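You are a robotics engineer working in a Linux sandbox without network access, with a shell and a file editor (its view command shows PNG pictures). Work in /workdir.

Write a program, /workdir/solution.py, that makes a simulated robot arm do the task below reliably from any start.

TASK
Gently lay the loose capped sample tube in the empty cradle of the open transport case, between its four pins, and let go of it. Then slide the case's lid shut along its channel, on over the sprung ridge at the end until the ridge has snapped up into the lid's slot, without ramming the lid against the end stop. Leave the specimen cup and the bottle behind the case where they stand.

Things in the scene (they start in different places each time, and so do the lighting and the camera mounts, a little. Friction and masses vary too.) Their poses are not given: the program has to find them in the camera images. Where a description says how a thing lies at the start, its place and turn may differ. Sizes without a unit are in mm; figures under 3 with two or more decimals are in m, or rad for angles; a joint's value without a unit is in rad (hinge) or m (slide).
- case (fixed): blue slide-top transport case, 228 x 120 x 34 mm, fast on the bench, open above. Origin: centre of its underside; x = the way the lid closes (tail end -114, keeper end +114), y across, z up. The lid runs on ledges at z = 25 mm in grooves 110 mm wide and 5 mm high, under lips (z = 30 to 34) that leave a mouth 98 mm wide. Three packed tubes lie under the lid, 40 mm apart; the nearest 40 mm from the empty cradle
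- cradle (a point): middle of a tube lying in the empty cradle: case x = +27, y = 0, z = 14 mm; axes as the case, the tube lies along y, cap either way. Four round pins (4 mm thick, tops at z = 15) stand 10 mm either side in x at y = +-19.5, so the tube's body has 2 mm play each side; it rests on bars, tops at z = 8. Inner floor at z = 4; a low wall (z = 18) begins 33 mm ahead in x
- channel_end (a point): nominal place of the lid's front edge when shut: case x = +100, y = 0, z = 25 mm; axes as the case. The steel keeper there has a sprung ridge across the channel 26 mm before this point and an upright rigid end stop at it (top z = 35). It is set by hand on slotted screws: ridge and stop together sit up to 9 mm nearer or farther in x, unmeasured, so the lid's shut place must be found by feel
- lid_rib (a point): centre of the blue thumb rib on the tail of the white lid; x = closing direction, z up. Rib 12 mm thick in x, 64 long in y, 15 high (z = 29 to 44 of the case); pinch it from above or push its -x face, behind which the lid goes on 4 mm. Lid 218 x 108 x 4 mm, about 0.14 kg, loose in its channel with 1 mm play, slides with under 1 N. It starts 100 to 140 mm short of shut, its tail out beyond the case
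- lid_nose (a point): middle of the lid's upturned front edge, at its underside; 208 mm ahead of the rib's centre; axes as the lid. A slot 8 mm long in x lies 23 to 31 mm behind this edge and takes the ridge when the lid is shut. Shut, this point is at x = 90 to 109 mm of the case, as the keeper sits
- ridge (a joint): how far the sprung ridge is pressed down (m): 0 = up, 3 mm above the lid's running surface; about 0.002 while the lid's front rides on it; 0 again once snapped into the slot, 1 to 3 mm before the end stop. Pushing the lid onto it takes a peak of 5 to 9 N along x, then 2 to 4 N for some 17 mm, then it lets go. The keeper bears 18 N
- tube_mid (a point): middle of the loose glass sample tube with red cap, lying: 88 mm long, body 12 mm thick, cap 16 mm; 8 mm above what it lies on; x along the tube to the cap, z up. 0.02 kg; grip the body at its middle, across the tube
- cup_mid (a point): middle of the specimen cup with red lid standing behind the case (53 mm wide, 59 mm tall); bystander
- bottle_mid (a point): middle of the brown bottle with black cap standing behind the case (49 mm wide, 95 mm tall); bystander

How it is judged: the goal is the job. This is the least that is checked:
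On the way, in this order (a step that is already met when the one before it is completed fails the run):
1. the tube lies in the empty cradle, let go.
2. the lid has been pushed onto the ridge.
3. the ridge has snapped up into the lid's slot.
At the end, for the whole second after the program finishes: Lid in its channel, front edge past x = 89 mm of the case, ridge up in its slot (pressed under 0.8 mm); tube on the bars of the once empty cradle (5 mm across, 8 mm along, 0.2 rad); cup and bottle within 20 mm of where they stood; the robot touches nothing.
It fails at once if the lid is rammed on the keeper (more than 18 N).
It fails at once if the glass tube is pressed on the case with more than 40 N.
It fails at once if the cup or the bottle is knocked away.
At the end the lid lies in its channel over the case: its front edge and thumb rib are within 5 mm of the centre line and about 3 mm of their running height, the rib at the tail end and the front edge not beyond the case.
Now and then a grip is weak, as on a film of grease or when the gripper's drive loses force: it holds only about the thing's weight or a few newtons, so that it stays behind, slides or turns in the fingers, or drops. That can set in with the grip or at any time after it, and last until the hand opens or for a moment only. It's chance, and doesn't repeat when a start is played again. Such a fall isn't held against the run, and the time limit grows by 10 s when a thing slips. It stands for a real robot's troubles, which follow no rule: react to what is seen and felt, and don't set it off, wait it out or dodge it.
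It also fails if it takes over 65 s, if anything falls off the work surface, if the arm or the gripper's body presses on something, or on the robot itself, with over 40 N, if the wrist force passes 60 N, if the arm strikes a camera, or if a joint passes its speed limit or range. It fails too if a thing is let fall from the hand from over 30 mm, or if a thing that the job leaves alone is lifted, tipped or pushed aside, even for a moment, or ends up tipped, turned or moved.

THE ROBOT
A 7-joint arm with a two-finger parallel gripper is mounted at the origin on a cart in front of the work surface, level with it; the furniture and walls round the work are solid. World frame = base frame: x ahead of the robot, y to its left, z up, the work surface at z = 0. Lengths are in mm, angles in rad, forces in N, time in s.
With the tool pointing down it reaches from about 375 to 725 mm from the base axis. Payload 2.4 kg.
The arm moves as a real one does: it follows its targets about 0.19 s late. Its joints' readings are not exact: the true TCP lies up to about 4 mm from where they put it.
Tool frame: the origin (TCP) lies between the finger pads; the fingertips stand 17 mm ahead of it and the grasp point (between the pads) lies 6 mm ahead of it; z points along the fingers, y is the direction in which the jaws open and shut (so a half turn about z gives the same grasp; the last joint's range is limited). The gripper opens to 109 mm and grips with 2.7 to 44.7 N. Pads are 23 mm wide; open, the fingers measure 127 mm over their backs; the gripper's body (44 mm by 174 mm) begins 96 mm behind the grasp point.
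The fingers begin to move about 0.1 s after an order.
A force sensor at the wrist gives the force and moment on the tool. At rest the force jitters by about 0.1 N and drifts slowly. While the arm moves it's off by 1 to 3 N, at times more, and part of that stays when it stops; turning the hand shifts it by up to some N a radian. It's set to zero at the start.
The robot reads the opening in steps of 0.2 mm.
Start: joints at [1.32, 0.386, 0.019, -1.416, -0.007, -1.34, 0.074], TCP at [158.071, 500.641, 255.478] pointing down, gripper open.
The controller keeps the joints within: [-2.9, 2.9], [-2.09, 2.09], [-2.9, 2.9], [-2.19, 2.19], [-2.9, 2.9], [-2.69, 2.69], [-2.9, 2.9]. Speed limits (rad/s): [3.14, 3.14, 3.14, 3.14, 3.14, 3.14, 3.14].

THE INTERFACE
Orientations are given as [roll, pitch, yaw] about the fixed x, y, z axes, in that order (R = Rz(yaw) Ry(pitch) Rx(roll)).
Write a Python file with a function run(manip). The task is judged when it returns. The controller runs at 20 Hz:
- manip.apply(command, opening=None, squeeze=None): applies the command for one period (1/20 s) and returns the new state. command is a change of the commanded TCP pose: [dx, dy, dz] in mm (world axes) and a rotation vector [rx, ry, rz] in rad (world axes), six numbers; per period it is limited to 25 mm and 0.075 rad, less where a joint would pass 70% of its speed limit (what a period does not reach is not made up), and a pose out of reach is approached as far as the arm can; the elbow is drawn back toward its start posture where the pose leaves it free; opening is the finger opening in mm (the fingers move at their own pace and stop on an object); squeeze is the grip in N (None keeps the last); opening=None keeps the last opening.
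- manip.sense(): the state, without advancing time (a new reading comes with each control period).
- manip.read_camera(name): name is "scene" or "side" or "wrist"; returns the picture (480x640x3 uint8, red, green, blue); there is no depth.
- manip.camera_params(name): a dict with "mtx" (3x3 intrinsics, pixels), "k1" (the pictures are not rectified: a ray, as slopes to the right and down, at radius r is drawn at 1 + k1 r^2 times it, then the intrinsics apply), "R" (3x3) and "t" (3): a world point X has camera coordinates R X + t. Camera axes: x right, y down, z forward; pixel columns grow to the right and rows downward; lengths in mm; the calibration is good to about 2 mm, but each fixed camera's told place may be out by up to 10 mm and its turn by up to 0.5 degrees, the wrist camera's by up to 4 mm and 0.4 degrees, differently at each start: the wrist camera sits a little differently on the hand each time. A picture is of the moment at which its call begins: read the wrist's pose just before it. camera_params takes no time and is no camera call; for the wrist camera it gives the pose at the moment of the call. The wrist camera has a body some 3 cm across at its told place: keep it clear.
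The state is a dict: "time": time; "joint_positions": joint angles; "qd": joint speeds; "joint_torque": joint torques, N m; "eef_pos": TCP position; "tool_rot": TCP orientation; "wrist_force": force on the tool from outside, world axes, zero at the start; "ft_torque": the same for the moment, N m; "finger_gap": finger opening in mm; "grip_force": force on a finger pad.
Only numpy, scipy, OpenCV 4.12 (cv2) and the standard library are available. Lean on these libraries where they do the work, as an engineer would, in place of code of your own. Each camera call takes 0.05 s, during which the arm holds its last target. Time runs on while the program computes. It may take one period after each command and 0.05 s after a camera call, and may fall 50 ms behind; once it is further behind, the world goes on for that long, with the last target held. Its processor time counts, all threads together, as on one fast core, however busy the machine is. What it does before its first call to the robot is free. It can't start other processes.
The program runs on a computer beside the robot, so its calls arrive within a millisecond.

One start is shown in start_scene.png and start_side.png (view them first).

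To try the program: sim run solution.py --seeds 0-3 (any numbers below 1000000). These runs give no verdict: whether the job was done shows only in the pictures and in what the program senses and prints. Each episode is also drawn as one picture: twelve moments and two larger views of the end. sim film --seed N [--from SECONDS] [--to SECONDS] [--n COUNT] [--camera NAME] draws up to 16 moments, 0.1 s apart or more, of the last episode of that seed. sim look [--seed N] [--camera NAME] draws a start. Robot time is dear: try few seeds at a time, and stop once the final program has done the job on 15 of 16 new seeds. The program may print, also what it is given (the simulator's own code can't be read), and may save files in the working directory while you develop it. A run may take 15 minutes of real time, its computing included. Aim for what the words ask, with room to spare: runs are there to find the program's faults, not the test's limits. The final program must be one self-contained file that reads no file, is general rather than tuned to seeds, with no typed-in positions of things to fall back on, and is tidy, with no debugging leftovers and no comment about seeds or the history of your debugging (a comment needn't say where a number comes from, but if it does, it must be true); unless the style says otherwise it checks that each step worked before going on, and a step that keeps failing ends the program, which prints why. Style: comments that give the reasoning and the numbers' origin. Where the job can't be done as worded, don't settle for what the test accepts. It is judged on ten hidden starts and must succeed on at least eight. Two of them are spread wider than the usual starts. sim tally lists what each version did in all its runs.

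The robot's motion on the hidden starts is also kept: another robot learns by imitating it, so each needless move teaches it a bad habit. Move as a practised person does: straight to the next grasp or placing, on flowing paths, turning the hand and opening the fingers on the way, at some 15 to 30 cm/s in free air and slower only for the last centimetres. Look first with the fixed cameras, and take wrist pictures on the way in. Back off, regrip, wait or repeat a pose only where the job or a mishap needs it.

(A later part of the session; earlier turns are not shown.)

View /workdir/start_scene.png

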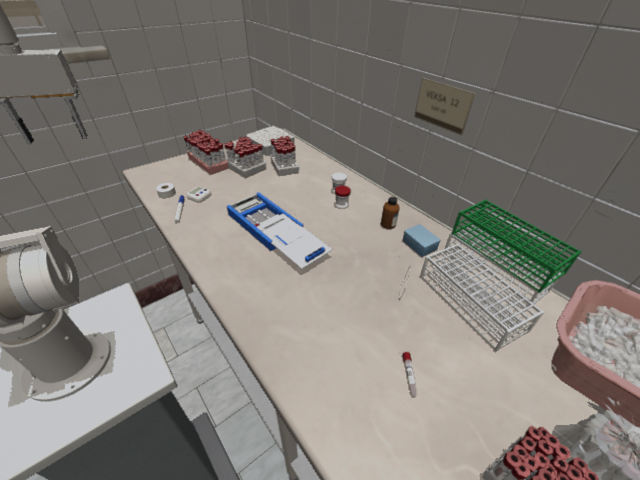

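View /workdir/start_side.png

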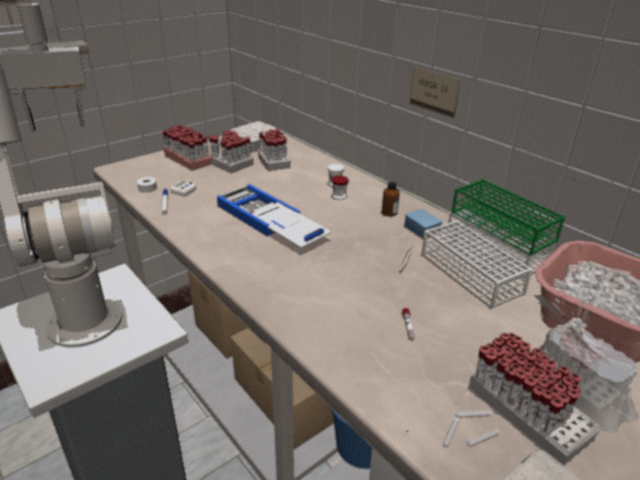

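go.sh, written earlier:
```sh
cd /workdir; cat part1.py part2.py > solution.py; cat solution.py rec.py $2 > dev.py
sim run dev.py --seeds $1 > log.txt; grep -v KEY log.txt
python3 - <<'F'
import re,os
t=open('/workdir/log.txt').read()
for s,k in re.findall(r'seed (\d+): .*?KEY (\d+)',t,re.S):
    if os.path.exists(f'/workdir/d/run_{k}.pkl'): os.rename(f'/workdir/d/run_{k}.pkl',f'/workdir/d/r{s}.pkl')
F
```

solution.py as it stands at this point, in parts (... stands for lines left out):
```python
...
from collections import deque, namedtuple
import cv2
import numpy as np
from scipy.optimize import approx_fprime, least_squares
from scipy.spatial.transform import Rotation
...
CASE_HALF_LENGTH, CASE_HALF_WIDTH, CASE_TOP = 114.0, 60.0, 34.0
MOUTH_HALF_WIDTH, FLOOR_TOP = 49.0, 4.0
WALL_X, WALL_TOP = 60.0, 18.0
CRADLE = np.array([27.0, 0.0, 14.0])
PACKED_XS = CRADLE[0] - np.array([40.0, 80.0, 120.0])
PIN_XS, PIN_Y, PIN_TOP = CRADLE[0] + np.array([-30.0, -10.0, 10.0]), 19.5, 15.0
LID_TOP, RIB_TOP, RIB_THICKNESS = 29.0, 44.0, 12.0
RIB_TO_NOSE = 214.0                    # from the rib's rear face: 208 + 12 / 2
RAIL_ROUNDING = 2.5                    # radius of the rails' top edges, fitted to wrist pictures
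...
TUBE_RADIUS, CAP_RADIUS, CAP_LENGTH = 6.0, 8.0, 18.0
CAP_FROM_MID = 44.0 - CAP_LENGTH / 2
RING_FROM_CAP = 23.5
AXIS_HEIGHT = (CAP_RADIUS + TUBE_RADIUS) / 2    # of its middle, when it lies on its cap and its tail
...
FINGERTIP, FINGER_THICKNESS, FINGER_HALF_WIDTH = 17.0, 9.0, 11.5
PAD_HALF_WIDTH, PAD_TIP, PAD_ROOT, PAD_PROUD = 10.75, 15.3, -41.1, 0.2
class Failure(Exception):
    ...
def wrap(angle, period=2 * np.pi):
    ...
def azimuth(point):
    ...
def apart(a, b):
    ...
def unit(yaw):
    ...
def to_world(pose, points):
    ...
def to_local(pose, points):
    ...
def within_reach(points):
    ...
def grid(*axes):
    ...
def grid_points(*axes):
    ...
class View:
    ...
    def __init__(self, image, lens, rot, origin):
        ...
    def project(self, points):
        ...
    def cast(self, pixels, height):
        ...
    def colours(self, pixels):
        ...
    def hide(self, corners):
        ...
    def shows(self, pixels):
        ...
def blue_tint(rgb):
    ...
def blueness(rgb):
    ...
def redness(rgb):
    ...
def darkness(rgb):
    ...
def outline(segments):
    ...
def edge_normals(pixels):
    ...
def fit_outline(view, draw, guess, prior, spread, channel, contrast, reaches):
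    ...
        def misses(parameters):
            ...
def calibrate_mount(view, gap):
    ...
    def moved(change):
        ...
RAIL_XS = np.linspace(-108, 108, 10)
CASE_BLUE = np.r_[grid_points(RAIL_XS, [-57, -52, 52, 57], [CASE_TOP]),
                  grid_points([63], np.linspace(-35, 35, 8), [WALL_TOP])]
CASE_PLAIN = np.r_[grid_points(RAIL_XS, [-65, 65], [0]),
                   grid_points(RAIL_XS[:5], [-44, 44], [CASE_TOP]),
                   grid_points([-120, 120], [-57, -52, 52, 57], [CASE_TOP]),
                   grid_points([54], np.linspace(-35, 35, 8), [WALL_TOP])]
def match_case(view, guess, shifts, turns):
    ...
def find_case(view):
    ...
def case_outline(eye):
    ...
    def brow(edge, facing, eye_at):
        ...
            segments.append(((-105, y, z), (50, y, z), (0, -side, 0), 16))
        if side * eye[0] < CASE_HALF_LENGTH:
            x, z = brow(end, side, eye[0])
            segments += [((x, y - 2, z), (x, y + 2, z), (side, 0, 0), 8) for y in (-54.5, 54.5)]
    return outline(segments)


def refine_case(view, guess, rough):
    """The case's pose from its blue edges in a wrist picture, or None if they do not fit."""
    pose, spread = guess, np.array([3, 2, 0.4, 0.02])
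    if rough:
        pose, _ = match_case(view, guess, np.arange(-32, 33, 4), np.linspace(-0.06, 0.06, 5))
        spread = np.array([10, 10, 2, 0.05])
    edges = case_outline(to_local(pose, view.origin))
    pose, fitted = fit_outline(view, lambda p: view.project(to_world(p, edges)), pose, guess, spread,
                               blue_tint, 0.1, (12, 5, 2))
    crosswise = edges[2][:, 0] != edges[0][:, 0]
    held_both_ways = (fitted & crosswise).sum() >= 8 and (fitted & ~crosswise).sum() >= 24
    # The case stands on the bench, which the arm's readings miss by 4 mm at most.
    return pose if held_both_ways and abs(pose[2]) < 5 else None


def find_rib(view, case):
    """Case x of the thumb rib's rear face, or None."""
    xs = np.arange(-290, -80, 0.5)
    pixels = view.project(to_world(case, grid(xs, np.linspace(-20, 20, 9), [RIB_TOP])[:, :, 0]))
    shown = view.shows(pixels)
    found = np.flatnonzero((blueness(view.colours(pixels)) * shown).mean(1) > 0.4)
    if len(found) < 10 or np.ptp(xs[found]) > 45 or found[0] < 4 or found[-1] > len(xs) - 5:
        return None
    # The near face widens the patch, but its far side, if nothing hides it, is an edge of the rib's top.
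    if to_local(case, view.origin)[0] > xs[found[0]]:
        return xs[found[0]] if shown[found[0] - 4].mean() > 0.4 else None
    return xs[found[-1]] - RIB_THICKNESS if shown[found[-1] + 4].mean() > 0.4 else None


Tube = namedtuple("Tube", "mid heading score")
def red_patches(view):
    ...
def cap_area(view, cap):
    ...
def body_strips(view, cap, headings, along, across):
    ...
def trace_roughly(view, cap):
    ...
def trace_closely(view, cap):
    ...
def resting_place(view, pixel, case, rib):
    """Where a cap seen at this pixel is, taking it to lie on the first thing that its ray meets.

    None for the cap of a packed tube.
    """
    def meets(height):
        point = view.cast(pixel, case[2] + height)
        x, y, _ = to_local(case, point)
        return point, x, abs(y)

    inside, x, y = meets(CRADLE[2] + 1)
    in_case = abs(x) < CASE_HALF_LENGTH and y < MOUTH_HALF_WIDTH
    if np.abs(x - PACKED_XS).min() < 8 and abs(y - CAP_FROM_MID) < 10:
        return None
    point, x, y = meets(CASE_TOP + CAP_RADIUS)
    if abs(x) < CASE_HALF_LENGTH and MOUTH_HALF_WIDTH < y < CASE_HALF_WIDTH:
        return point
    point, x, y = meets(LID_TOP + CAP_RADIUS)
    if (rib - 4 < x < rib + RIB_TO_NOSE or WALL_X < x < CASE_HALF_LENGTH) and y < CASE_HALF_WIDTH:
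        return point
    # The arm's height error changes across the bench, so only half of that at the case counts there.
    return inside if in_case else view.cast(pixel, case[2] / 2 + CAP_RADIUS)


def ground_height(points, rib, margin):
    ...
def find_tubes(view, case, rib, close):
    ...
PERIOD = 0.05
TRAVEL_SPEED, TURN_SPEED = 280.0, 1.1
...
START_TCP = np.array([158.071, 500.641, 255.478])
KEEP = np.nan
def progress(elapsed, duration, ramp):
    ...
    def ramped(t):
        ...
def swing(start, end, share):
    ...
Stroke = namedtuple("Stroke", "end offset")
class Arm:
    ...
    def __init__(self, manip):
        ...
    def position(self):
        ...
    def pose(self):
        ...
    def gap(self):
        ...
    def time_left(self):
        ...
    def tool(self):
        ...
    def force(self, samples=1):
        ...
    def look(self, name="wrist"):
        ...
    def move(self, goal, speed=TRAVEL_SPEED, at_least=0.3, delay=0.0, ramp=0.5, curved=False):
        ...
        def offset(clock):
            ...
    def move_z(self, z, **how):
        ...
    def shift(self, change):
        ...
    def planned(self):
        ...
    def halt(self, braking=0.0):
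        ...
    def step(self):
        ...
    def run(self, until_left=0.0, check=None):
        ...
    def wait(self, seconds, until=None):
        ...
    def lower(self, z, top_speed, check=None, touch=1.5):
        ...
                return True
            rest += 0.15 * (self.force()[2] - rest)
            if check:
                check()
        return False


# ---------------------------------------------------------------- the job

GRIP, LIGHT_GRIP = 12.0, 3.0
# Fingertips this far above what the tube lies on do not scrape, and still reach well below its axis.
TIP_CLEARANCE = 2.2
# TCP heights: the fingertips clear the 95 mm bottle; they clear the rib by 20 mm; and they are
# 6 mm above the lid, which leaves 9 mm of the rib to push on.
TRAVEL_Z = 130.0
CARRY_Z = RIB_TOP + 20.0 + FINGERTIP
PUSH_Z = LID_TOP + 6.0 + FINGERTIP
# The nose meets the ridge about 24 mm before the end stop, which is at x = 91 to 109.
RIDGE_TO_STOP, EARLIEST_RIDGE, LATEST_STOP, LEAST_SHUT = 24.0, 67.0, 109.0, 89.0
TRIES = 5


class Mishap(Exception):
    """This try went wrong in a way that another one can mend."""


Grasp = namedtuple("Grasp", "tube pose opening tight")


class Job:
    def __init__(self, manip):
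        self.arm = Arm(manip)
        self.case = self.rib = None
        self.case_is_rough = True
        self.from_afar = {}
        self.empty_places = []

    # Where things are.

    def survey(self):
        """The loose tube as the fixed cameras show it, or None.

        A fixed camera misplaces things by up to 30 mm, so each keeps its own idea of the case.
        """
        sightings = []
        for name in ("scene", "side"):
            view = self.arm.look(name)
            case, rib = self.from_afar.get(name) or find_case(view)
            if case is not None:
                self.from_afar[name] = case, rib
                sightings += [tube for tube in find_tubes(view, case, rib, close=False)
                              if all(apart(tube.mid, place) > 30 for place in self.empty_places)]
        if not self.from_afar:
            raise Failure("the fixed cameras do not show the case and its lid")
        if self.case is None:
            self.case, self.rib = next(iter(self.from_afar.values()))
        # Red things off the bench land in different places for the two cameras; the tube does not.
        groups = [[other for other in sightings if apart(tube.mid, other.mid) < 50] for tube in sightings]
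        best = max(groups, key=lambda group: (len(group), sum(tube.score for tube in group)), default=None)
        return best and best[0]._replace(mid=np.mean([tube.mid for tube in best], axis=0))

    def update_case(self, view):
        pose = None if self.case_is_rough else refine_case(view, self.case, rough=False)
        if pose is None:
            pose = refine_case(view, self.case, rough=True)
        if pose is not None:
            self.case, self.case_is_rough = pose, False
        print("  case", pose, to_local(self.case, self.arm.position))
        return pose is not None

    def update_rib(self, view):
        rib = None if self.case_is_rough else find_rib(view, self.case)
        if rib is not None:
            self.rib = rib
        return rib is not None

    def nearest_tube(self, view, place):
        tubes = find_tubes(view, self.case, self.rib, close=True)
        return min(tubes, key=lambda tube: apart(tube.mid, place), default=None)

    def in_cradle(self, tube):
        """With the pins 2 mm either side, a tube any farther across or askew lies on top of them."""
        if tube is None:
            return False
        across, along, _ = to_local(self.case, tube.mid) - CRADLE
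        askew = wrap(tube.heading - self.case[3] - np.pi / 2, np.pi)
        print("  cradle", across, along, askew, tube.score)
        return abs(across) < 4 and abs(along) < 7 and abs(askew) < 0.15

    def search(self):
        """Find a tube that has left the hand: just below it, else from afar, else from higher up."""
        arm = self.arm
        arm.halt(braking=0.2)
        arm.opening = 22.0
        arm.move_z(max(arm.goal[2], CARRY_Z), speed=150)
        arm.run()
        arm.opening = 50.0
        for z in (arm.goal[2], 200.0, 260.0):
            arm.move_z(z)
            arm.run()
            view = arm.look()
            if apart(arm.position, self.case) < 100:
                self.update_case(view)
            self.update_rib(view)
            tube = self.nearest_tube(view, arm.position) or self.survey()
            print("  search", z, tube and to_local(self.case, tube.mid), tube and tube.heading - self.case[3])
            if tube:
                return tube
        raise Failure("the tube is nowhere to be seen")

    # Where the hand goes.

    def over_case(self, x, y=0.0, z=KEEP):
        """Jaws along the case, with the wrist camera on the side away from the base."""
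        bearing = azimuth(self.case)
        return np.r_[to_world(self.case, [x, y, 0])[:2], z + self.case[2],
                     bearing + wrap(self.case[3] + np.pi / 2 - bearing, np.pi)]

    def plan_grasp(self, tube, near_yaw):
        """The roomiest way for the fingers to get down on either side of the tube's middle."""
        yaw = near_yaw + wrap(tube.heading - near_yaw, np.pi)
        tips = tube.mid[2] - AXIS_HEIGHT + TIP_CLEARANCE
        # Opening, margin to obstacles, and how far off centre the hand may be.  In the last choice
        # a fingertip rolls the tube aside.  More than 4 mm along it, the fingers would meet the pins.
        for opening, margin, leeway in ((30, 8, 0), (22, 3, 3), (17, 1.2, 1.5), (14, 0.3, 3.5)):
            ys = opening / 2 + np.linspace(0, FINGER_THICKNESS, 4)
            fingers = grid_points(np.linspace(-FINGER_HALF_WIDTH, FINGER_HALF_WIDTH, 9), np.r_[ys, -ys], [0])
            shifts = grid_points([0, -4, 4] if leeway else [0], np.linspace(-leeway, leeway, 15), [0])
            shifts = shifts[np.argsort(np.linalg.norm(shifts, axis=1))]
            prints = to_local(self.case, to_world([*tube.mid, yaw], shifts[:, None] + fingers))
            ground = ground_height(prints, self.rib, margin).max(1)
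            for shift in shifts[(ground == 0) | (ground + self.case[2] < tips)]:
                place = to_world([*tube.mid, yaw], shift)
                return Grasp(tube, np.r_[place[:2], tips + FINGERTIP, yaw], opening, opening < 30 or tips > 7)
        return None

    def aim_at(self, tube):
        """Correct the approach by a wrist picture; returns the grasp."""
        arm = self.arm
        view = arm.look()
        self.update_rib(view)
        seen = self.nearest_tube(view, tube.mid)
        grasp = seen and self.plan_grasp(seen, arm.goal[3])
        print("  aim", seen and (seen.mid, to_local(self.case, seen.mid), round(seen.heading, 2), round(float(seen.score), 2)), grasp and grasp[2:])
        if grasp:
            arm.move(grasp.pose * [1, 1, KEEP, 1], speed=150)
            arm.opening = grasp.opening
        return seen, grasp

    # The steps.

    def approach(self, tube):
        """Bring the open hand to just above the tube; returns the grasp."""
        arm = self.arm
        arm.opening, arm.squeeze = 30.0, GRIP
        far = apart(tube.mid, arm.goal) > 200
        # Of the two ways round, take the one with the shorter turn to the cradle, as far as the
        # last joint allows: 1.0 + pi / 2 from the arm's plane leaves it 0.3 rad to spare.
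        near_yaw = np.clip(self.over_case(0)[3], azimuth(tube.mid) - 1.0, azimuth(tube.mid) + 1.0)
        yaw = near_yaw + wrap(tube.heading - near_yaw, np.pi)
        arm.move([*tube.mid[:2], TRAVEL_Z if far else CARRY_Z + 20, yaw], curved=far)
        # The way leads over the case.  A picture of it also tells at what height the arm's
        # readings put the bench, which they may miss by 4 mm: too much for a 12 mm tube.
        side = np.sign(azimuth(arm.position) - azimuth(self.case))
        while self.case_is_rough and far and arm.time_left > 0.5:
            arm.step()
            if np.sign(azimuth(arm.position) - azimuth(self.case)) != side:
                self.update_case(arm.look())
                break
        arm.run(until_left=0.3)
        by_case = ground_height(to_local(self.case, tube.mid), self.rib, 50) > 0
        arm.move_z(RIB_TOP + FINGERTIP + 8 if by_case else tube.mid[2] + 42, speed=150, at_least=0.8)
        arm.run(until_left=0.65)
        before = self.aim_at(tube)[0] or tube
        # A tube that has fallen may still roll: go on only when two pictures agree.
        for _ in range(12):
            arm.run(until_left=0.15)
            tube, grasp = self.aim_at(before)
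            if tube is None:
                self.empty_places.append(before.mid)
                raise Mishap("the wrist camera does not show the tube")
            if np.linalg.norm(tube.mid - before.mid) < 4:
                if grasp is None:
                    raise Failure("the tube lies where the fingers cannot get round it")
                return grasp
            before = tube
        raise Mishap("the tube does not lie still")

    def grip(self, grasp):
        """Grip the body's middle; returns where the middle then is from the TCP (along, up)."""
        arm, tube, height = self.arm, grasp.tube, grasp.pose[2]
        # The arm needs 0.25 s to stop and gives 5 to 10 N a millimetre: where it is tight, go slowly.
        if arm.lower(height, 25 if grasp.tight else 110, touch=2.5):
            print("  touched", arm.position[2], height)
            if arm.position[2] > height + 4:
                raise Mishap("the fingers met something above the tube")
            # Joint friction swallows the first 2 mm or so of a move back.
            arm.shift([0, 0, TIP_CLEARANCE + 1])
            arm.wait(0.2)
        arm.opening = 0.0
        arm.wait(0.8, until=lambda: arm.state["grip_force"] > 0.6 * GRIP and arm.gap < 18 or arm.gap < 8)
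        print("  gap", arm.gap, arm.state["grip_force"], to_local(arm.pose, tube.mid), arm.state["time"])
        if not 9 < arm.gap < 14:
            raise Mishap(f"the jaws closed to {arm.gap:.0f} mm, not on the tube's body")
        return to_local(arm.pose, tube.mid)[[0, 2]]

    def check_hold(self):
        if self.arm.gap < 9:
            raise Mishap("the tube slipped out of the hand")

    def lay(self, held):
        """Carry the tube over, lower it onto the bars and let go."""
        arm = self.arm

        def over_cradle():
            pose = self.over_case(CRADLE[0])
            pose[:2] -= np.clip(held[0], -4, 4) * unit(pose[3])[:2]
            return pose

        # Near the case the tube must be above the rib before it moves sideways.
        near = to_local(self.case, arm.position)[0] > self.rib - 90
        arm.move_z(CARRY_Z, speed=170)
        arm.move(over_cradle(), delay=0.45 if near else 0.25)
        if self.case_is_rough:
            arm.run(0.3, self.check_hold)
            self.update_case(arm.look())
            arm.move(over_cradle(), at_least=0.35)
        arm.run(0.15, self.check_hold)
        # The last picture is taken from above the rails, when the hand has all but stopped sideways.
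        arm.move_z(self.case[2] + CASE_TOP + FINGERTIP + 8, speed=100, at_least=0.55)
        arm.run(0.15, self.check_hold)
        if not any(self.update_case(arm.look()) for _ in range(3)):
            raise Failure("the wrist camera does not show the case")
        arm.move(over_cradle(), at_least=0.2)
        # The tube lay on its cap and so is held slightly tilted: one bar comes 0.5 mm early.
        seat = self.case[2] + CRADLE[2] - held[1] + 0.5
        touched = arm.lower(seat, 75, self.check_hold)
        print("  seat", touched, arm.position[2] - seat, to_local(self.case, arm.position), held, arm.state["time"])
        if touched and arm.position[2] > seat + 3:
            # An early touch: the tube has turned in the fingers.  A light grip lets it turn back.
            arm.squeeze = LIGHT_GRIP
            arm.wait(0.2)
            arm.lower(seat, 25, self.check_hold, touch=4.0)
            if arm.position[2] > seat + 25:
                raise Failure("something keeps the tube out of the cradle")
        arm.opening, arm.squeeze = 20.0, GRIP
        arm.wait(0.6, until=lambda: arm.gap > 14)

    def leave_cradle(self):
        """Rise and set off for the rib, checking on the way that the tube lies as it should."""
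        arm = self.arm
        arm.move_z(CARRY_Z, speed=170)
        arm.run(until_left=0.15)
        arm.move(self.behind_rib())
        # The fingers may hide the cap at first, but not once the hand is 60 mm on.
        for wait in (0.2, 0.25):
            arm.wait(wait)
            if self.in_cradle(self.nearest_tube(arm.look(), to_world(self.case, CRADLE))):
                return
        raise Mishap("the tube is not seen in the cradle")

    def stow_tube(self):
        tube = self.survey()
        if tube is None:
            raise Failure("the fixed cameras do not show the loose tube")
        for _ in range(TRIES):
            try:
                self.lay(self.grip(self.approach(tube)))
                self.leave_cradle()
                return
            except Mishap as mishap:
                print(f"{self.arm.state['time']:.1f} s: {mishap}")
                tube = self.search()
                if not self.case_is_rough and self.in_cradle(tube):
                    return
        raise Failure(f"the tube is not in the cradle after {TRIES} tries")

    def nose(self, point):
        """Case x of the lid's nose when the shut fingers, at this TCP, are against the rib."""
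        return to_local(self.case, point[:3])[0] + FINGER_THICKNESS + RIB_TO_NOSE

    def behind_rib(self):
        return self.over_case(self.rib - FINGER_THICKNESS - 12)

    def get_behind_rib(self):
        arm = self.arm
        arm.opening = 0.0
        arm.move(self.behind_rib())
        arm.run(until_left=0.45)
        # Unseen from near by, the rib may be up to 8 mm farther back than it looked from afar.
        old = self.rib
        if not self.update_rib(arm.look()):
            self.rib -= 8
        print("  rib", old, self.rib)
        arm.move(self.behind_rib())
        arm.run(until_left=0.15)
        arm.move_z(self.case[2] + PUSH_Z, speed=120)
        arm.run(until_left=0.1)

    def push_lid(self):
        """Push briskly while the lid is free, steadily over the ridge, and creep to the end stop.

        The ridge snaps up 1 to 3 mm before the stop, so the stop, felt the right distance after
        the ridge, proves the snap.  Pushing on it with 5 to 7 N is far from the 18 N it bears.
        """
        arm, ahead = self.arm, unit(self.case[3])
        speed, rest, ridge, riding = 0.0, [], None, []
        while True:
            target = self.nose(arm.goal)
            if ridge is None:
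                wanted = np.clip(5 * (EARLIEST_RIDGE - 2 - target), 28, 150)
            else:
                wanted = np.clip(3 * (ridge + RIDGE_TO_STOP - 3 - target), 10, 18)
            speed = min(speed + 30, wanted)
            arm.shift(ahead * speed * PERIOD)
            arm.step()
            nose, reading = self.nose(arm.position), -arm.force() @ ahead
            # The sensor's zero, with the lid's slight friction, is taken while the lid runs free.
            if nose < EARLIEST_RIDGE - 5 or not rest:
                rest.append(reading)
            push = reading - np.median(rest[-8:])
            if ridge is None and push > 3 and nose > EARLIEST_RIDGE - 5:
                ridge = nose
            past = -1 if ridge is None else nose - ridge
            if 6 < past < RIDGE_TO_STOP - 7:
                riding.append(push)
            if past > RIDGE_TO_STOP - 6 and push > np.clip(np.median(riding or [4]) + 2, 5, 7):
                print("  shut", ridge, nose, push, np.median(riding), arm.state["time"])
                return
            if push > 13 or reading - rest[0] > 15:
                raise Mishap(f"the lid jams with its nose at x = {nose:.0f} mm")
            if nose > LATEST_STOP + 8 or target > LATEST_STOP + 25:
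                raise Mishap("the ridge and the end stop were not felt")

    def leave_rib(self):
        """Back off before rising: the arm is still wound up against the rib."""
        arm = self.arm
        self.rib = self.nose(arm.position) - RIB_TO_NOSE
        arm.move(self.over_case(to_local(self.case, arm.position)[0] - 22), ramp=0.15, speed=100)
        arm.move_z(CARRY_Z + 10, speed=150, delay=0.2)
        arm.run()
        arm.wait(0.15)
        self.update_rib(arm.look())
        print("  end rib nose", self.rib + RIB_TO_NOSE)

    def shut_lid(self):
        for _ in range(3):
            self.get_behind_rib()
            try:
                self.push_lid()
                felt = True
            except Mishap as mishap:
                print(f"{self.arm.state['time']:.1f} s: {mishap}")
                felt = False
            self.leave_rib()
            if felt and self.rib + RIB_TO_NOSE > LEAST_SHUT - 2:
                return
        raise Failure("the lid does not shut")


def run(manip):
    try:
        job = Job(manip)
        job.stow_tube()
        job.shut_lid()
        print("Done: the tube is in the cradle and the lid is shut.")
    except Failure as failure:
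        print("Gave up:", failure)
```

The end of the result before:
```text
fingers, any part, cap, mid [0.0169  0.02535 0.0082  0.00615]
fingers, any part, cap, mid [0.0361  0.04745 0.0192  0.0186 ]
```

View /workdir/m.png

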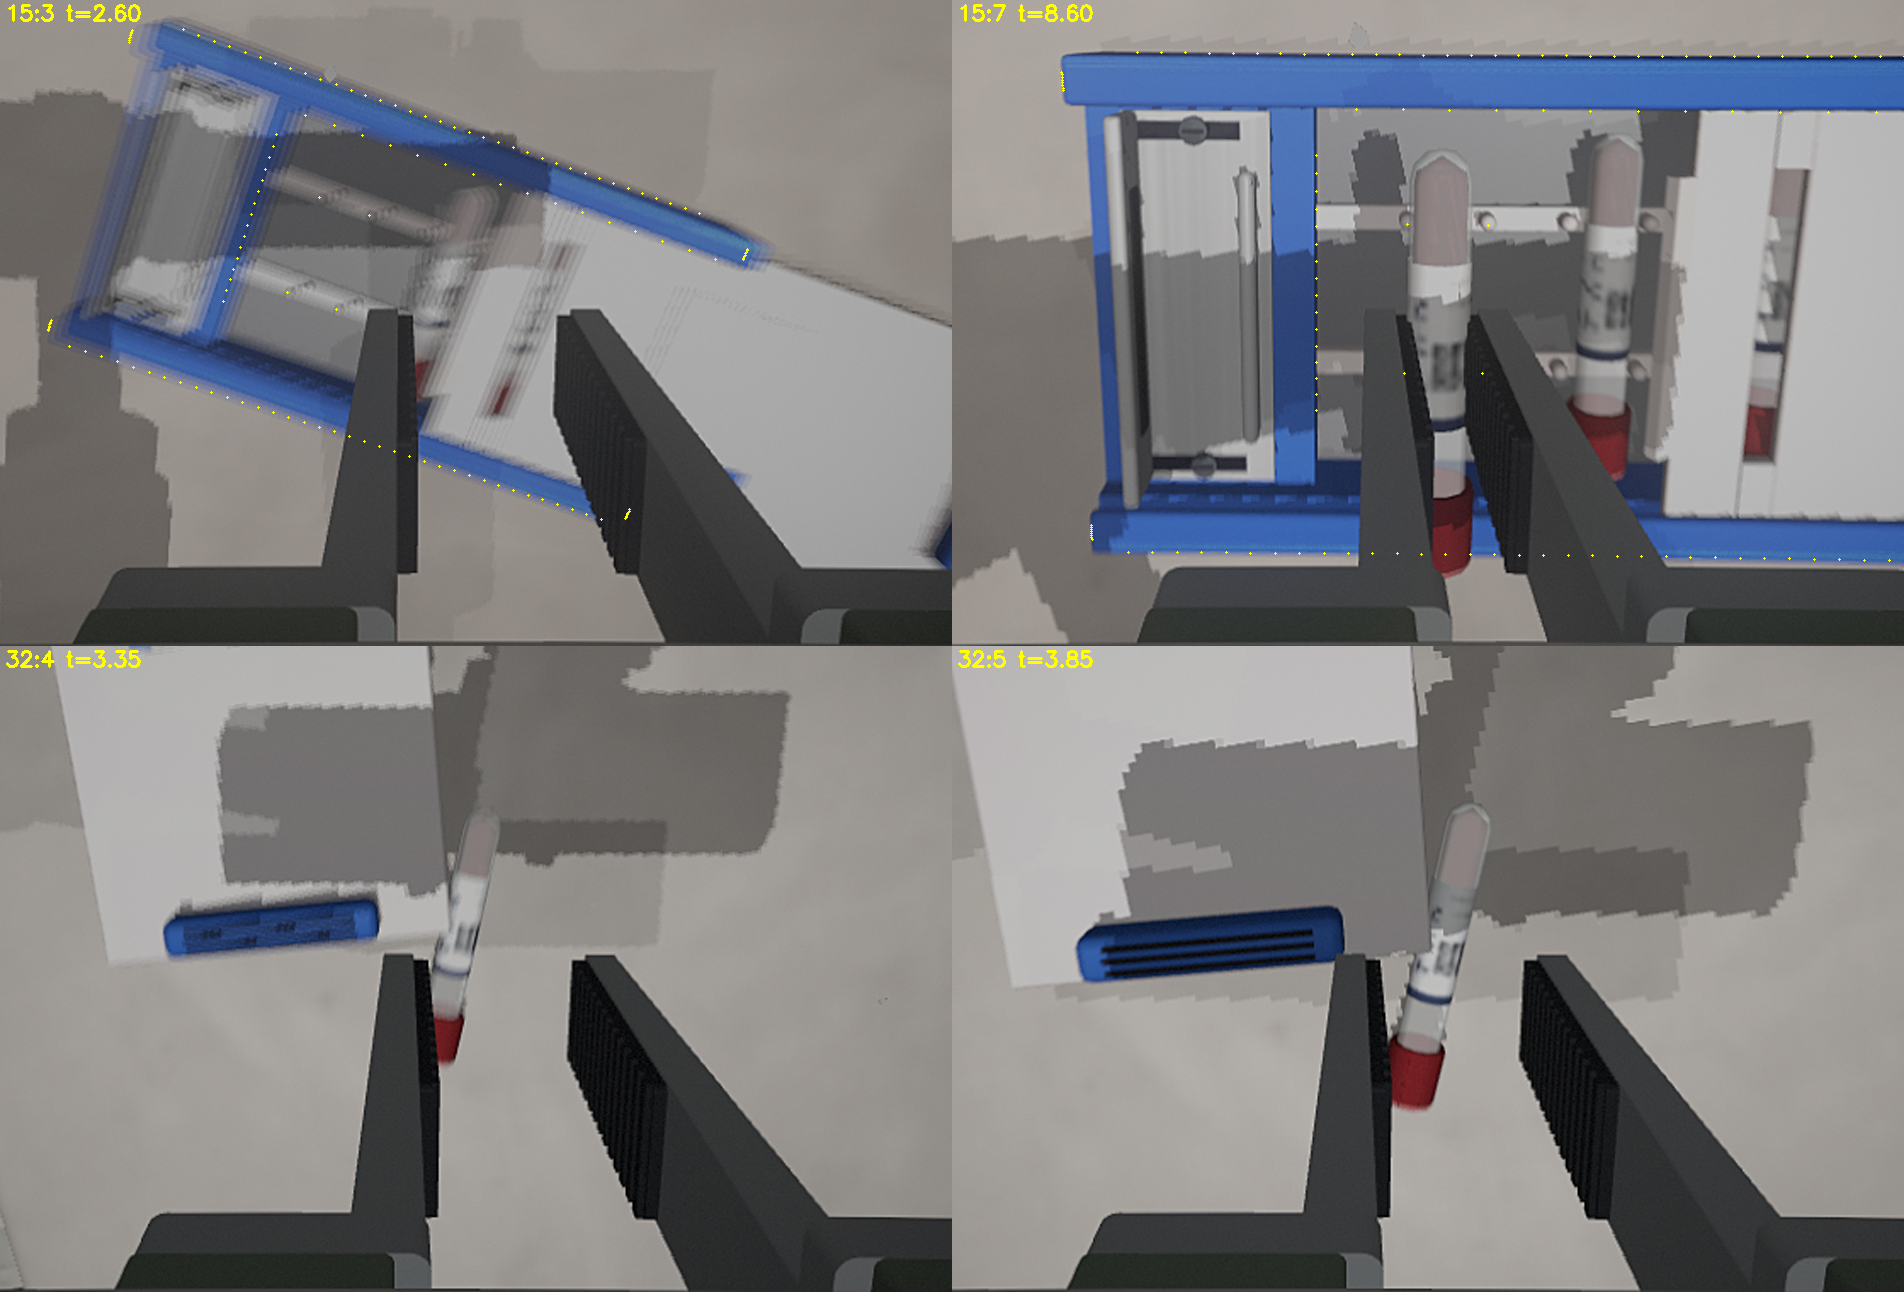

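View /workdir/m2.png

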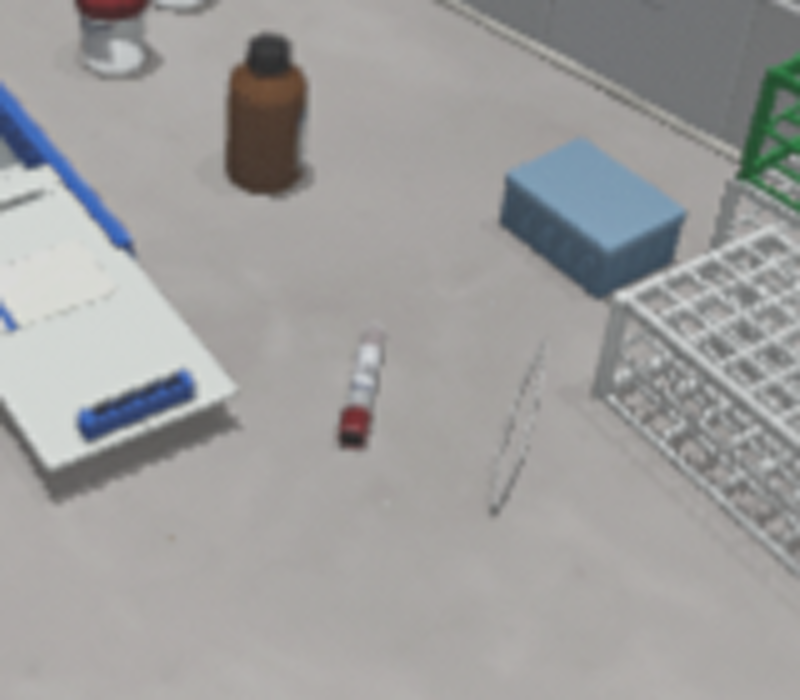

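```bash
cd /workdir; python3 - <<'E'
s=open('part1.py').read()
a=s.index("def refine_case");b=s.index("def find_rib")
s=s[:a]+'''def refine_case(view, guess, spread):
    """The case's pose from its blue edges in a wrist picture, or None if they do not fit."""
    edges = case_outline(to_local(guess, view.origin))
    pose, fitted = fit_outline(view, lambda p: view.project(to_world(p, edges)), guess, guess,
                               np.array(spread), blue_tint, 0.1, (12, 5, 2))
    crosswise = edges[2][:, 0] != edges[0][:, 0]
    held_both_ways = (fitted & crosswise).sum() >= 8 and (fitted & ~crosswise).sum() >= 24
    # The case stands on the bench, whose height the arm's readings miss by about 4 mm at most.
    return pose if held_both_ways and abs(pose[2]) < 6 else None


'''+s[b:]
s=s.replace('''    if (rib - 4 < x < rib + RIB_TO_NOSE or WALL_X < x < CASE_HALF_LENGTH) and y < CASE_HALF_WIDTH:''','''    if (rib < x < rib + RIB_TO_NOSE or WALL_X < x < CASE_HALF_LENGTH) and y < MOUTH_HALF_WIDTH + 2:''')
open('part1.py','w').write(s)
s=open('part2.py').read()
s=s[:s.index("# ---------------------------------------------------------------- the job")]
s+='''# ---------------------------------------------------------------- the job

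# Ample for a 0.2 N tube, yet it slides in the fingers well before it is pressed with 40 N.
GRIP, LIGHT_GRIP = 12.0, 3.0
# The fingertips stop this far above what the tube lies on: no scraping, but well below its axis.
TIP_CLEARANCE = 2.2
# TCP heights at which the fingertips clear the 95 mm bottle; clear the rib by 20 mm; and are
# 6 mm above the lid, which leaves 9 mm of the rib to push on.
TRAVEL_Z = 130.0
CARRY_Z = RIB_TOP + 20.0 + FINGERTIP
PUSH_Z = LID_TOP + 6.0 + FINGERTIP
# Between the pins the pads have 6 mm to spare along the tube, so it may be held this far off centre.
OFF_CENTRE = 4.0
# Case x of the lid's nose.  The stop is at 91 to 109, the ridge's centre 26 before it, and the
# nose meets the ridge firmly about 23 before it (as felt).
FIRST_STOP, LAST_STOP, RIDGE_TO_STOP, SHUT_FROM = 91.0, 109.0, 23.0, 89.0
TUBE_TRIES, LID_TRIES = 5, 3


class Mishap(Exception):
    """This try went wrong in a way that another one can mend."""


Grasp = namedtuple("Grasp", "tube pose opening tight")


class Job:
    def __init__(self, manip):
        self.arm = Arm(manip)
        self.case = self.rib = None
        self.case_is_rough = True
        self.from_afar = {}
        self.empty_places = []

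    def report(self, mishap):
        print(f"{self.arm.state['time']:.1f} s: {mishap}")

    # Where things are.

    def survey(self):
        """The loose tube as the fixed cameras show it, or None.

        A fixed camera misplaces things by up to 30 mm, so each keeps its own idea of the case.
        """
        sightings = []
        for name in ("scene", "side"):
            view = self.arm.look(name)
            case, rib = self.from_afar.get(name) or find_case(view)
            if case is not None:
                self.from_afar[name] = case, rib
                sightings += [tube for tube in find_tubes(view, case, rib, close=False)
                              if all(apart(tube.mid, place) > 30 for place in self.empty_places)]
        if not self.from_afar:
            raise Failure("the fixed cameras do not show the case and its lid")
        if self.case is None:
            self.case, self.rib = next(iter(self.from_afar.values()))
        # Red things off the bench land in different places for the two cameras; the tube does not.
        groups = [[other for other in sightings if apart(tube.mid, other.mid) < 50] for tube in sightings]
        best = max(groups, key=lambda group: (len(group), sum(tube.score for tube in group)), default=None)
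        return best and best[0]._replace(mid=np.mean([tube.mid for tube in best], axis=0))

    def update_case(self, view):
        """Improve the case's pose by a wrist picture; returns whether its edges fitted."""
        pose = None if self.case_is_rough else refine_case(view, self.case, [3, 2, 0.4, 0.02])
        if pose is None:
            # Matching the pattern reaches farther than the edge search and bears motion blur.
            guess, score = match_case(view, self.case, np.arange(-32, 33, 4), np.linspace(-0.06, 0.06, 5))
            pose = refine_case(view, guess, [10, 10, 2, 0.05])
            if self.case_is_rough and score > 0.45:
                self.case = guess
            print("  match", guess, score)  # DEV
        if pose is not None:
            self.case, self.case_is_rough = pose, False
        print("  case", pose, to_local(self.case, self.arm.position))  # DEV
        return pose is not None

    def update_rib(self, view):
        rib = find_rib(view, self.case)
        if rib is not None:
            self.rib = rib
        return rib is not None

    def nearest_tube(self, view, place):
        tubes = find_tubes(view, self.case, self.rib, close=True)
        return min(tubes, key=lambda tube: apart(tube.mid, place), default=None)

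    def in_cradle(self, tube):
        """With 2 mm of play and a mm or two of doubt: a tube farther off lies on or beyond the pins."""
        if tube is None or self.case_is_rough:
            return False
        across, along, _ = to_local(self.case, tube.mid) - CRADLE
        askew = wrap(tube.heading - self.case[3] - np.pi / 2, np.pi)
        print("  cradle %.1f %.1f %.2f %.2f" % (across, along, askew, tube.score))  # DEV
        return abs(across) < 4 and abs(along) < 7 and abs(askew) < 0.15

    def search(self):
        """Find a tube that is not in the hand: below it, else from afar, else from higher up."""
        arm = self.arm
        arm.halt(braking=0.2)
        # Down between the case's walls there is no room to open wide.
        arm.opening = 20.0
        arm.move_z(max(arm.goal[2], CARRY_Z), speed=150)
        arm.run(until_left=0.1)
        arm.opening = 50.0
        arm.wait(0.3)
        for z in (arm.goal[2], 180.0, 260.0):
            if z > arm.goal[2]:
                arm.move_z(z)
                arm.run()
                arm.wait(0.15)
            view = arm.look()
            if apart(arm.position, self.case) < 100:
                self.update_case(view)
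            self.update_rib(view)
            tube = self.nearest_tube(view, arm.position) or self.survey()
            print("  search", z, tube and to_local(self.case, tube.mid), tube and tube.heading - self.case[3])  # DEV
            if tube:
                return tube
        raise Failure("the tube is nowhere to be seen")

    # Where the hand goes.

    def over_case(self, x):
        """On the centre line, jaws along it, the wrist camera on the side away from the base."""
        bearing = azimuth(self.case)
        return np.r_[to_world(self.case, [x, 0, 0])[:2], KEEP,
                     bearing + wrap(self.case[3] + np.pi / 2 - bearing, np.pi)]

    def ground(self, points, margin):
        return ground_height(to_local(self.case, points), self.rib, margin)

    def on_bench(self, tube):
        return tube.mid[2] - self.case[2] < CRADLE[2] - 2

    def plan_grasp(self, tube):
        """The roomiest way for the fingers to get down on either side of the tube, or None."""
        yaw = self.arm.goal[3] + wrap(tube.heading - self.arm.goal[3], np.pi)
        tips = tube.mid[2] - AXIS_HEIGHT + TIP_CLEARANCE
        middle = [0, -OFF_CENTRE, OFF_CENTRE]
        # Opening, margin to obstacles, places along the tube, leeway across it.
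        choices = [(30, 8, [0], 0), (22, 4, middle, 2)]
        if self.on_bench(tube):
            # By the lid's overhang only an end may be free; the tube can be drawn out by that.
            choices += [(24, margin, np.arange(-40, 41, 4), 1) for margin in (6, 2)]
        else:
            # In the case it is a squeeze; at the last a fingertip rolls the tube aside.
            choices += [(17, 1.2, middle, 1.5), (14, 0.3, middle, 3.5)]
        for opening, margin, alongs, leeway in choices:
            ys = opening / 2 + np.linspace(0, FINGER_THICKNESS, 3)
            fingers = grid_points(np.linspace(-FINGER_HALF_WIDTH, FINGER_HALF_WIDTH, 7), np.r_[ys, -ys], [0])
            shifts = grid_points(alongs, np.arange(-leeway, leeway + 0.1, 0.5), [0])
            ground = self.ground(to_world([*tube.mid, yaw], shifts[:, None] + fingers), margin).max(1)
            free = shifts[(ground == 0) | (ground + self.case[2] < tips)]
            if len(free):
                place = to_world([*tube.mid, yaw], min(free, key=np.linalg.norm))
                tight = opening < 30 or not self.on_bench(tube)
                return Grasp(tube, np.r_[place[:2], tips + FINGERTIP, yaw], opening, tight)
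        return None

    # The tube.

    def aim_at(self, tube):
        """Correct the approach by a wrist picture; returns the tube as seen, and the grasp."""
        view = self.arm.look()
        self.update_rib(view)
        seen = self.nearest_tube(view, tube.mid)
        grasp = seen and self.plan_grasp(seen)
        print("  aim", seen and (to_local(self.case, seen.mid), round(float(seen.heading - self.case[3]), 2), round(float(seen.score), 2)), self.rib, grasp and (grasp.opening, to_local(grasp.pose, seen.mid)))  # DEV
        if seen:
            self.arm.move([*grasp.pose[:2], KEEP, grasp.pose[3]] if grasp else [*seen.mid[:2], KEEP, KEEP], 150)
        return seen, grasp

    def approach(self, tube):
        """Bring the open hand to a little above the tube; returns the grasp."""
        arm = self.arm
        # Wide enough that the fingers do not hide the cap from the wrist camera.
        arm.opening, arm.squeeze = 50.0, GRIP
        # Of the two ways round, take the one with the shorter turn to the cradle, as far as the
        # last joint allows: 1.0 + pi / 2 from the arm's plane leaves it 0.3 rad to spare.
        near_yaw = np.clip(self.over_case(0)[3], azimuth(tube.mid) - 1.0, azimuth(tube.mid) + 1.0)
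        far = apart(tube.mid, arm.goal) > 200
        arm.move([*tube.mid[:2], TRAVEL_Z if far else CARRY_Z, near_yaw + wrap(tube.heading - near_yaw, np.pi)],
                 curved=far)
        # The way leads over the case, so look at it in passing.
        side = np.sign(azimuth(arm.position) - azimuth(self.case))
        while far and self.case_is_rough and arm.time_left > 0.3:
            arm.step()
            if np.sign(azimuth(arm.position) - azimuth(self.case)) != side:
                self.update_case(arm.look())
                break
        arm.run(until_left=0.3)
        hover = RIB_TOP + FINGERTIP + 8 if self.ground(tube.mid, margin=60) else tube.mid[2] + 42
        arm.move_z(hover, speed=150, at_least=0.8)
        arm.run(until_left=0.65)
        before = self.aim_at(tube)[0] or tube
        # A tube that has fallen may still roll: go on only when two pictures agree.
        for _ in range(12):
            arm.step()
            arm.run(until_left=0.15)
            tube, grasp = self.aim_at(before)
            if tube is None:
                self.empty_places.append(before.mid)
                raise Mishap("the wrist camera does not show the tube")
            if np.linalg.norm(tube.mid - before.mid) < 4:
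                if grasp is None:
                    raise Mishap("the fingers have no room round the tube")
                return grasp
            before = tube
        raise Mishap("the tube does not lie still")

    def close_on_tube(self, widest):
        arm = self.arm
        arm.opening = 0.0
        arm.wait(0.8, until=lambda: arm.gap < 8 or arm.gap < 18 and arm.state["grip_force"] > 0.6 * GRIP)
        if not 9 < arm.gap < widest:
            raise Mishap(f"the jaws closed to {arm.gap:.0f} mm, not on the tube")

    def way_out(self, tube):
        """The shift, straight away from the lid, after which the tube and the fingers are clear of it."""
        point = to_local(self.case, self.arm.position)[:2]
        away = point - np.clip(point, [self.rib, -MOUTH_HALF_WIDTH], [CASE_HALF_LENGTH, MOUTH_HALF_WIDTH])
        away = unit(self.case[3] + np.arctan2(away[1], away[0]))
        room = np.r_[grid_points(np.linspace(-44, 44, 9), [-8, 8], [0]), grid_points([-12, 0, 12], [-21, 21], [0])]
        for distance in range(0, 120, 5):
            if not self.ground(to_world([*tube.mid, tube.heading], room) + distance * away, margin=6).any():
                return distance * away
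        raise Mishap("the tube cannot be drawn clear of the case")

    def grip(self, grasp):
        """Grip the body's middle; returns where the middle then is from the TCP (along, up)."""
        arm, tube, height = self.arm, grasp.tube, grasp.pose[2]
        arm.opening = grasp.opening
        # The arm needs 0.25 s to stop and is stiff, some 5 N a millimetre: where it is tight, go slowly.
        if grasp.tight:
            arm.lower(tube.mid[2] + 38 if not self.on_bench(tube) else LID_TOP + FINGERTIP + 6, 60, touch=2.5)
        if arm.lower(height, 28 if grasp.tight else 110, touch=2.5):
            print("  touched", arm.position[2], height)  # DEV
            if arm.position[2] > height + 4:
                raise Mishap("the fingers met something above the tube")
            # Joint friction swallows the first millimetre or two of a move back.
            arm.shift([0, 0, TIP_CLEARANCE + 1])
            arm.wait(0.2)
        along = to_local(grasp.pose, tube.mid)[0]
        off_centre = abs(along) > OFF_CENTRE + 1
        self.close_on_tube(widest=18 if off_centre else 14)

        body = to_world([*tube.mid, tube.heading], grid_points(np.linspace(-44, 44, 9), [0], [0]))
        if self.on_bench(tube) and (off_centre or self.ground(body, margin=CAP_RADIUS + 2).any()):
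            shift = self.way_out(tube)
            print("  drag", shift, along)  # DEV
            arm.move(arm.goal + [*shift, 0], speed=120, at_least=0.4)
            arm.run(check=self.check_hold)
            tube = tube._replace(mid=tube.mid + shift)
            if off_centre:
                arm.opening = 24.0
                arm.move([*tube.mid[:2], KEEP, KEEP], speed=120, delay=0.15)
                arm.run()
                arm.wait(0.15)
                self.close_on_tube(widest=14)
        print("  gap", arm.gap, to_local(arm.pose, tube.mid), arm.state["time"])  # DEV
        return to_local(arm.pose, tube.mid)[[0, 2]]

    def check_hold(self):
        if self.arm.gap < 9:
            raise Mishap("the tube slipped out of the hand")

    def lay(self, held):
        """Carry the tube over, lower it onto the bars and let go."""
        arm = self.arm

        def over_cradle():
            pose = self.over_case(CRADLE[0])
            pose[:2] -= np.clip(held[0], -OFF_CENTRE - 1, OFF_CENTRE + 1) * unit(pose[3])[:2]
            return pose

        # Near the case the tube must be above the rib before it moves sideways.
        arm.move_z(CARRY_Z, speed=170)
        arm.move(over_cradle(), delay=0.5 if self.ground(arm.position, margin=100) else 0.25)
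        if self.case_is_rough:
            arm.run(0.2, self.check_hold)
            self.update_case(arm.look())
            arm.move(over_cradle(), at_least=0.35)
        arm.run(0.15, self.check_hold)
        arm.move_z(self.case[2] + CASE_TOP + FINGERTIP + 8, speed=100, at_least=0.55)
        arm.run(0.15, self.check_hold)
        # The pins leave 2 mm, so the picture that counts is taken above the rails, with the hand
        # all but still sideways.  It is repeated only if it calls for a large correction.
        for _ in range(4):
            seen, goal = self.update_case(arm.look()), arm.goal
            arm.move(over_cradle(), at_least=0.2)
            if seen and apart(goal, arm.goal) < 4:
                break
            arm.wait(0.4, until=self.check_hold)
        else:
            raise Failure("the wrist camera cannot place the cradle")

        # The tube lay on its cap and so is held slightly tilted: one bar comes 0.5 mm early.
        seat = self.case[2] + CRADLE[2] - held[1] + 0.5
        touched = arm.lower(seat, 75, self.check_hold)
        print("  seat", touched, round(arm.position[2] - seat, 2), to_local(self.case, arm.position), held, arm.state["time"])  # DEV
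        if touched and arm.position[2] > seat + 4:
            # An early touch: the tube has turned in the fingers.  A light grip lets it turn back.
            arm.squeeze = LIGHT_GRIP
            arm.wait(0.2)
            arm.lower(seat, 25, self.check_hold, touch=4.0)
            if arm.position[2] > seat + 25:
                raise Failure("something keeps the tube out of the cradle")
        # 4 mm a side frees the tube and keeps the fingers' backs off the lid and the wall.
        arm.opening, arm.squeeze = 20.0, GRIP
        arm.wait(0.6, until=lambda: arm.gap > 14)

    def leave_cradle(self):
        """Rise and set off for the rib, checking on the way that the tube lies as it should."""
        arm = self.arm
        arm.move_z(CARRY_Z, speed=170)
        arm.run(until_left=0.15)
        arm.move(self.behind_rib())
        # The fingers may hide the cap at first, but not once the hand is some way on.
        for wait in (0.2, 0.25):
            arm.wait(wait)
            if self.in_cradle(self.nearest_tube(arm.look(), to_world(self.case, CRADLE))):
                return
        raise Mishap("the tube is not seen in the cradle")

    def stow_tube(self):
        tube = self.survey()
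        if tube is None:
            raise Failure("the fixed cameras do not show the loose tube")
        for _ in range(TUBE_TRIES):
            try:
                self.lay(self.grip(self.approach(tube)))
                self.leave_cradle()
                return
            except Mishap as mishap:
                self.report(mishap)
            tube = self.search()
            if self.in_cradle(tube):
                return
        raise Failure(f"the tube is not in the cradle after {TUBE_TRIES} tries")

    # The lid.

    def nose(self, tcp):
        """Case x of the lid's nose when the shut fingers, with the TCP here, are against the rib."""
        return to_local(self.case, tcp[:3])[0] + FINGER_THICKNESS + RIB_TO_NOSE

    def behind_rib(self):
        return self.over_case(self.rib - FINGER_THICKNESS - 12)

    def get_behind_rib(self):
        arm = self.arm
        arm.opening = 0.0
        arm.move(self.behind_rib())
        arm.run(until_left=0.45)
        # If it is not seen now, allow for its being some 8 mm farther back than it looked from afar.
        if not self.update_rib(arm.look()):
            self.rib -= 8
            print("  rib unseen")  # DEV
        arm.move(self.behind_rib())
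        arm.run(until_left=0.15)
        arm.move_z(self.case[2] + PUSH_Z, speed=120)
        arm.run(until_left=0.1)

    def push_lid(self):
        """Push briskly while the lid is free, steadily over the ridge, and creep to the end stop.

        The ridge snaps up 1 to 3 mm before the stop, so the stop, felt the right distance after
        the ridge, shows that it has.  A push of 5 to 7 N on it is far from the 18 N it bears.
        """
        arm, ahead = self.arm, unit(self.case[3])
        free_until = FIRST_STOP - RIDGE_TO_STOP - 6
        speed, ridge, free, riding = 0.0, None, [], []
        while True:
            target = self.nose(arm.goal)
            if ridge is None:
                wanted = np.clip(5 * (free_until + 3 - target), 28, 150)
            else:
                wanted = np.clip(3 * (ridge + RIDGE_TO_STOP - 2 - target), 10, 18)
            speed = min(speed + 30, wanted)
            arm.shift(ahead * speed * PERIOD)
            arm.step()
            nose, reading = self.nose(arm.position), -arm.force() @ ahead
            # The sensor's zero, with the lid's slight friction in it, is taken while the lid runs free.
            if not free or nose < free_until and reading < np.median(free[-8:]) + 2.5:
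                free.append(reading)
            push = reading - np.median(free[-8:])
            # The ridge takes at least 5 N to climb.
            if ridge is None and nose > free_until and push > 3:
                ridge = nose
            past = 0 if ridge is None else nose - ridge
            if 6 < past < RIDGE_TO_STOP - 6:
                riding.append(push)
            if past > RIDGE_TO_STOP - 5 and push > np.clip(np.median(riding or [4]) + 2, 5, 7):
                print("  shut %.1f %.1f %.1f %.1f" % (ridge, nose - ridge, push, np.median(riding)), arm.state["time"])  # DEV
                return
            if push > 13:
                raise Mishap(f"the lid jams with its nose at x = {nose:.0f} mm")
            if nose > LAST_STOP + 8 or target > LAST_STOP + 25:
                raise Mishap("the ridge and the end stop were not felt")

    def leave_rib(self):
        """Back off before rising, as the arm is still sprung against the rib, and see where it is."""
        arm = self.arm
        self.rib = self.nose(arm.position) - RIB_TO_NOSE
        arm.move(self.over_case(to_local(self.case, arm.position)[0] - 22), speed=100, ramp=0.15)
        arm.move_z(CARRY_Z + 10, speed=150, delay=0.2)
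        arm.run()
        arm.wait(0.1)
        felt = self.rib  # DEV
        self.update_rib(arm.look())
        print("  end nose", self.rib + RIB_TO_NOSE, round(felt - self.rib, 1))  # DEV

    def shut_lid(self):
        for _ in range(LID_TRIES):
            self.get_behind_rib()
            felt = True
            try:
                self.push_lid()
            except Mishap as mishap:
                self.report(mishap)
                felt = False
            self.leave_rib()
            if felt and self.rib + RIB_TO_NOSE > SHUT_FROM - 2:
                return
        raise Failure(f"the lid is not shut after {LID_TRIES} tries")


def run(manip):
    try:
        job = Job(manip)
        job.stow_tube()
        job.shut_lid()
        print("Done: the tube is in the cradle and the lid is shut.")
    except Failure as failure:
        print("Gave up:", failure)
'''
open('part2.py','w').write(s)
s=open('go.sh').read()
s=s.replace("cat part1.py part2.py > solution.py; cat solution.py rec.py","cat part1.py part2.py | grep -v '# DEV$' > solution.py; cat part1.py part2.py rec.py").replace("grep -v KEY","grep -v 'KEY\\|drawn'")
open('go.sh','w').write(s)
E
bash go.sh 32; bash go.sh 47
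```

```text
seed 32: ran (20.0 s)
  peaks (forces smoothed over 0.04 s; joint_speed as a share of its limit): {'wrist_N': 7.71, 'joint_speed': 0.49}
  printed:
      match [428.34  36.41   0.     1.48] 0.76086956
      case [427.05  33.74  -2.01   1.48] [ -6.29 -81.21 167.58]
      aim (array([-232.28,  -55.29,    8.01]), 2.85, 0.14) -217.0 (24, array([ 16. ,  -0. , -12.2]))
      aim (array([-231.18,  -56.  ,    8.01]), 2.83, 0.32) -217.0 (24, array([ 16. ,  -0. , -12.2]))
      drag [ -0.3 -25.    0. ] 16.0
      gap 11.448 [ -1.53   0.12 -11.71] 7.8
      match [427.05  41.74  -2.01   1.48] 0.70108694
      case [427.81  42.01  -2.56   1.49] [19.48 -2.26 73.64]
      case [427.97  42.55  -2.12   1.49] [26.58 -1.33 59.18]
      seat True 1.05 [27.08 -1.46 27.26] [ -1.53 -11.71] 11.6
      cradle -1.2 0.7 0.10 0.37
      shut 80.4 23.1 6.4 2.7 17.65
      end nose 103.0 0.5
    Done: the tube is in the cradle and the lid is shut.
    END t=18.65
1 run
seed 47: ran (17.2 s)
  peaks (forces smoothed over 0.04 s; joint_speed as a share of its limit): {'wrist_N': 7.81, 'joint_speed': 0.37}
  printed:
      match [581.14  69.91   0.     1.37] 0.6802536
      case None [  8.16 -64.11 161.91]
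      aim (array([-242.01, -122.91,    7.  ]), 2.4, 0.34) -229.5 (30, array([  0. ,   0. , -12.2]))
      aim (array([-241.28, -122.45,    7.  ]), 2.4, 0.37) -229.5 (30, array([  0. ,   0. , -12.2]))
      gap 11.448 [  0.02  -0.08 -11.89] 5.55
      match [581.14  77.91   0.     1.37] 0.610664
      case None [ -3.22 -14.11  82.04]
      match [581.14  77.91   0.     1.37] 0.6612319
      case [579.92  74.83  -3.04   1.38] [31.3  -1.07 74.91]
      seat True 3.03 [26.52 -0.36 29.42] [  0.02 -11.89] 8.95
      cradle -1.0 0.7 0.06 0.37
      shut 85.7 23.3 6.0 3.0 14.8
      end nose 108.5 0.5
    Done: the tube is in the cradle and the lid is shut.
    END t=15.85
1 run
```

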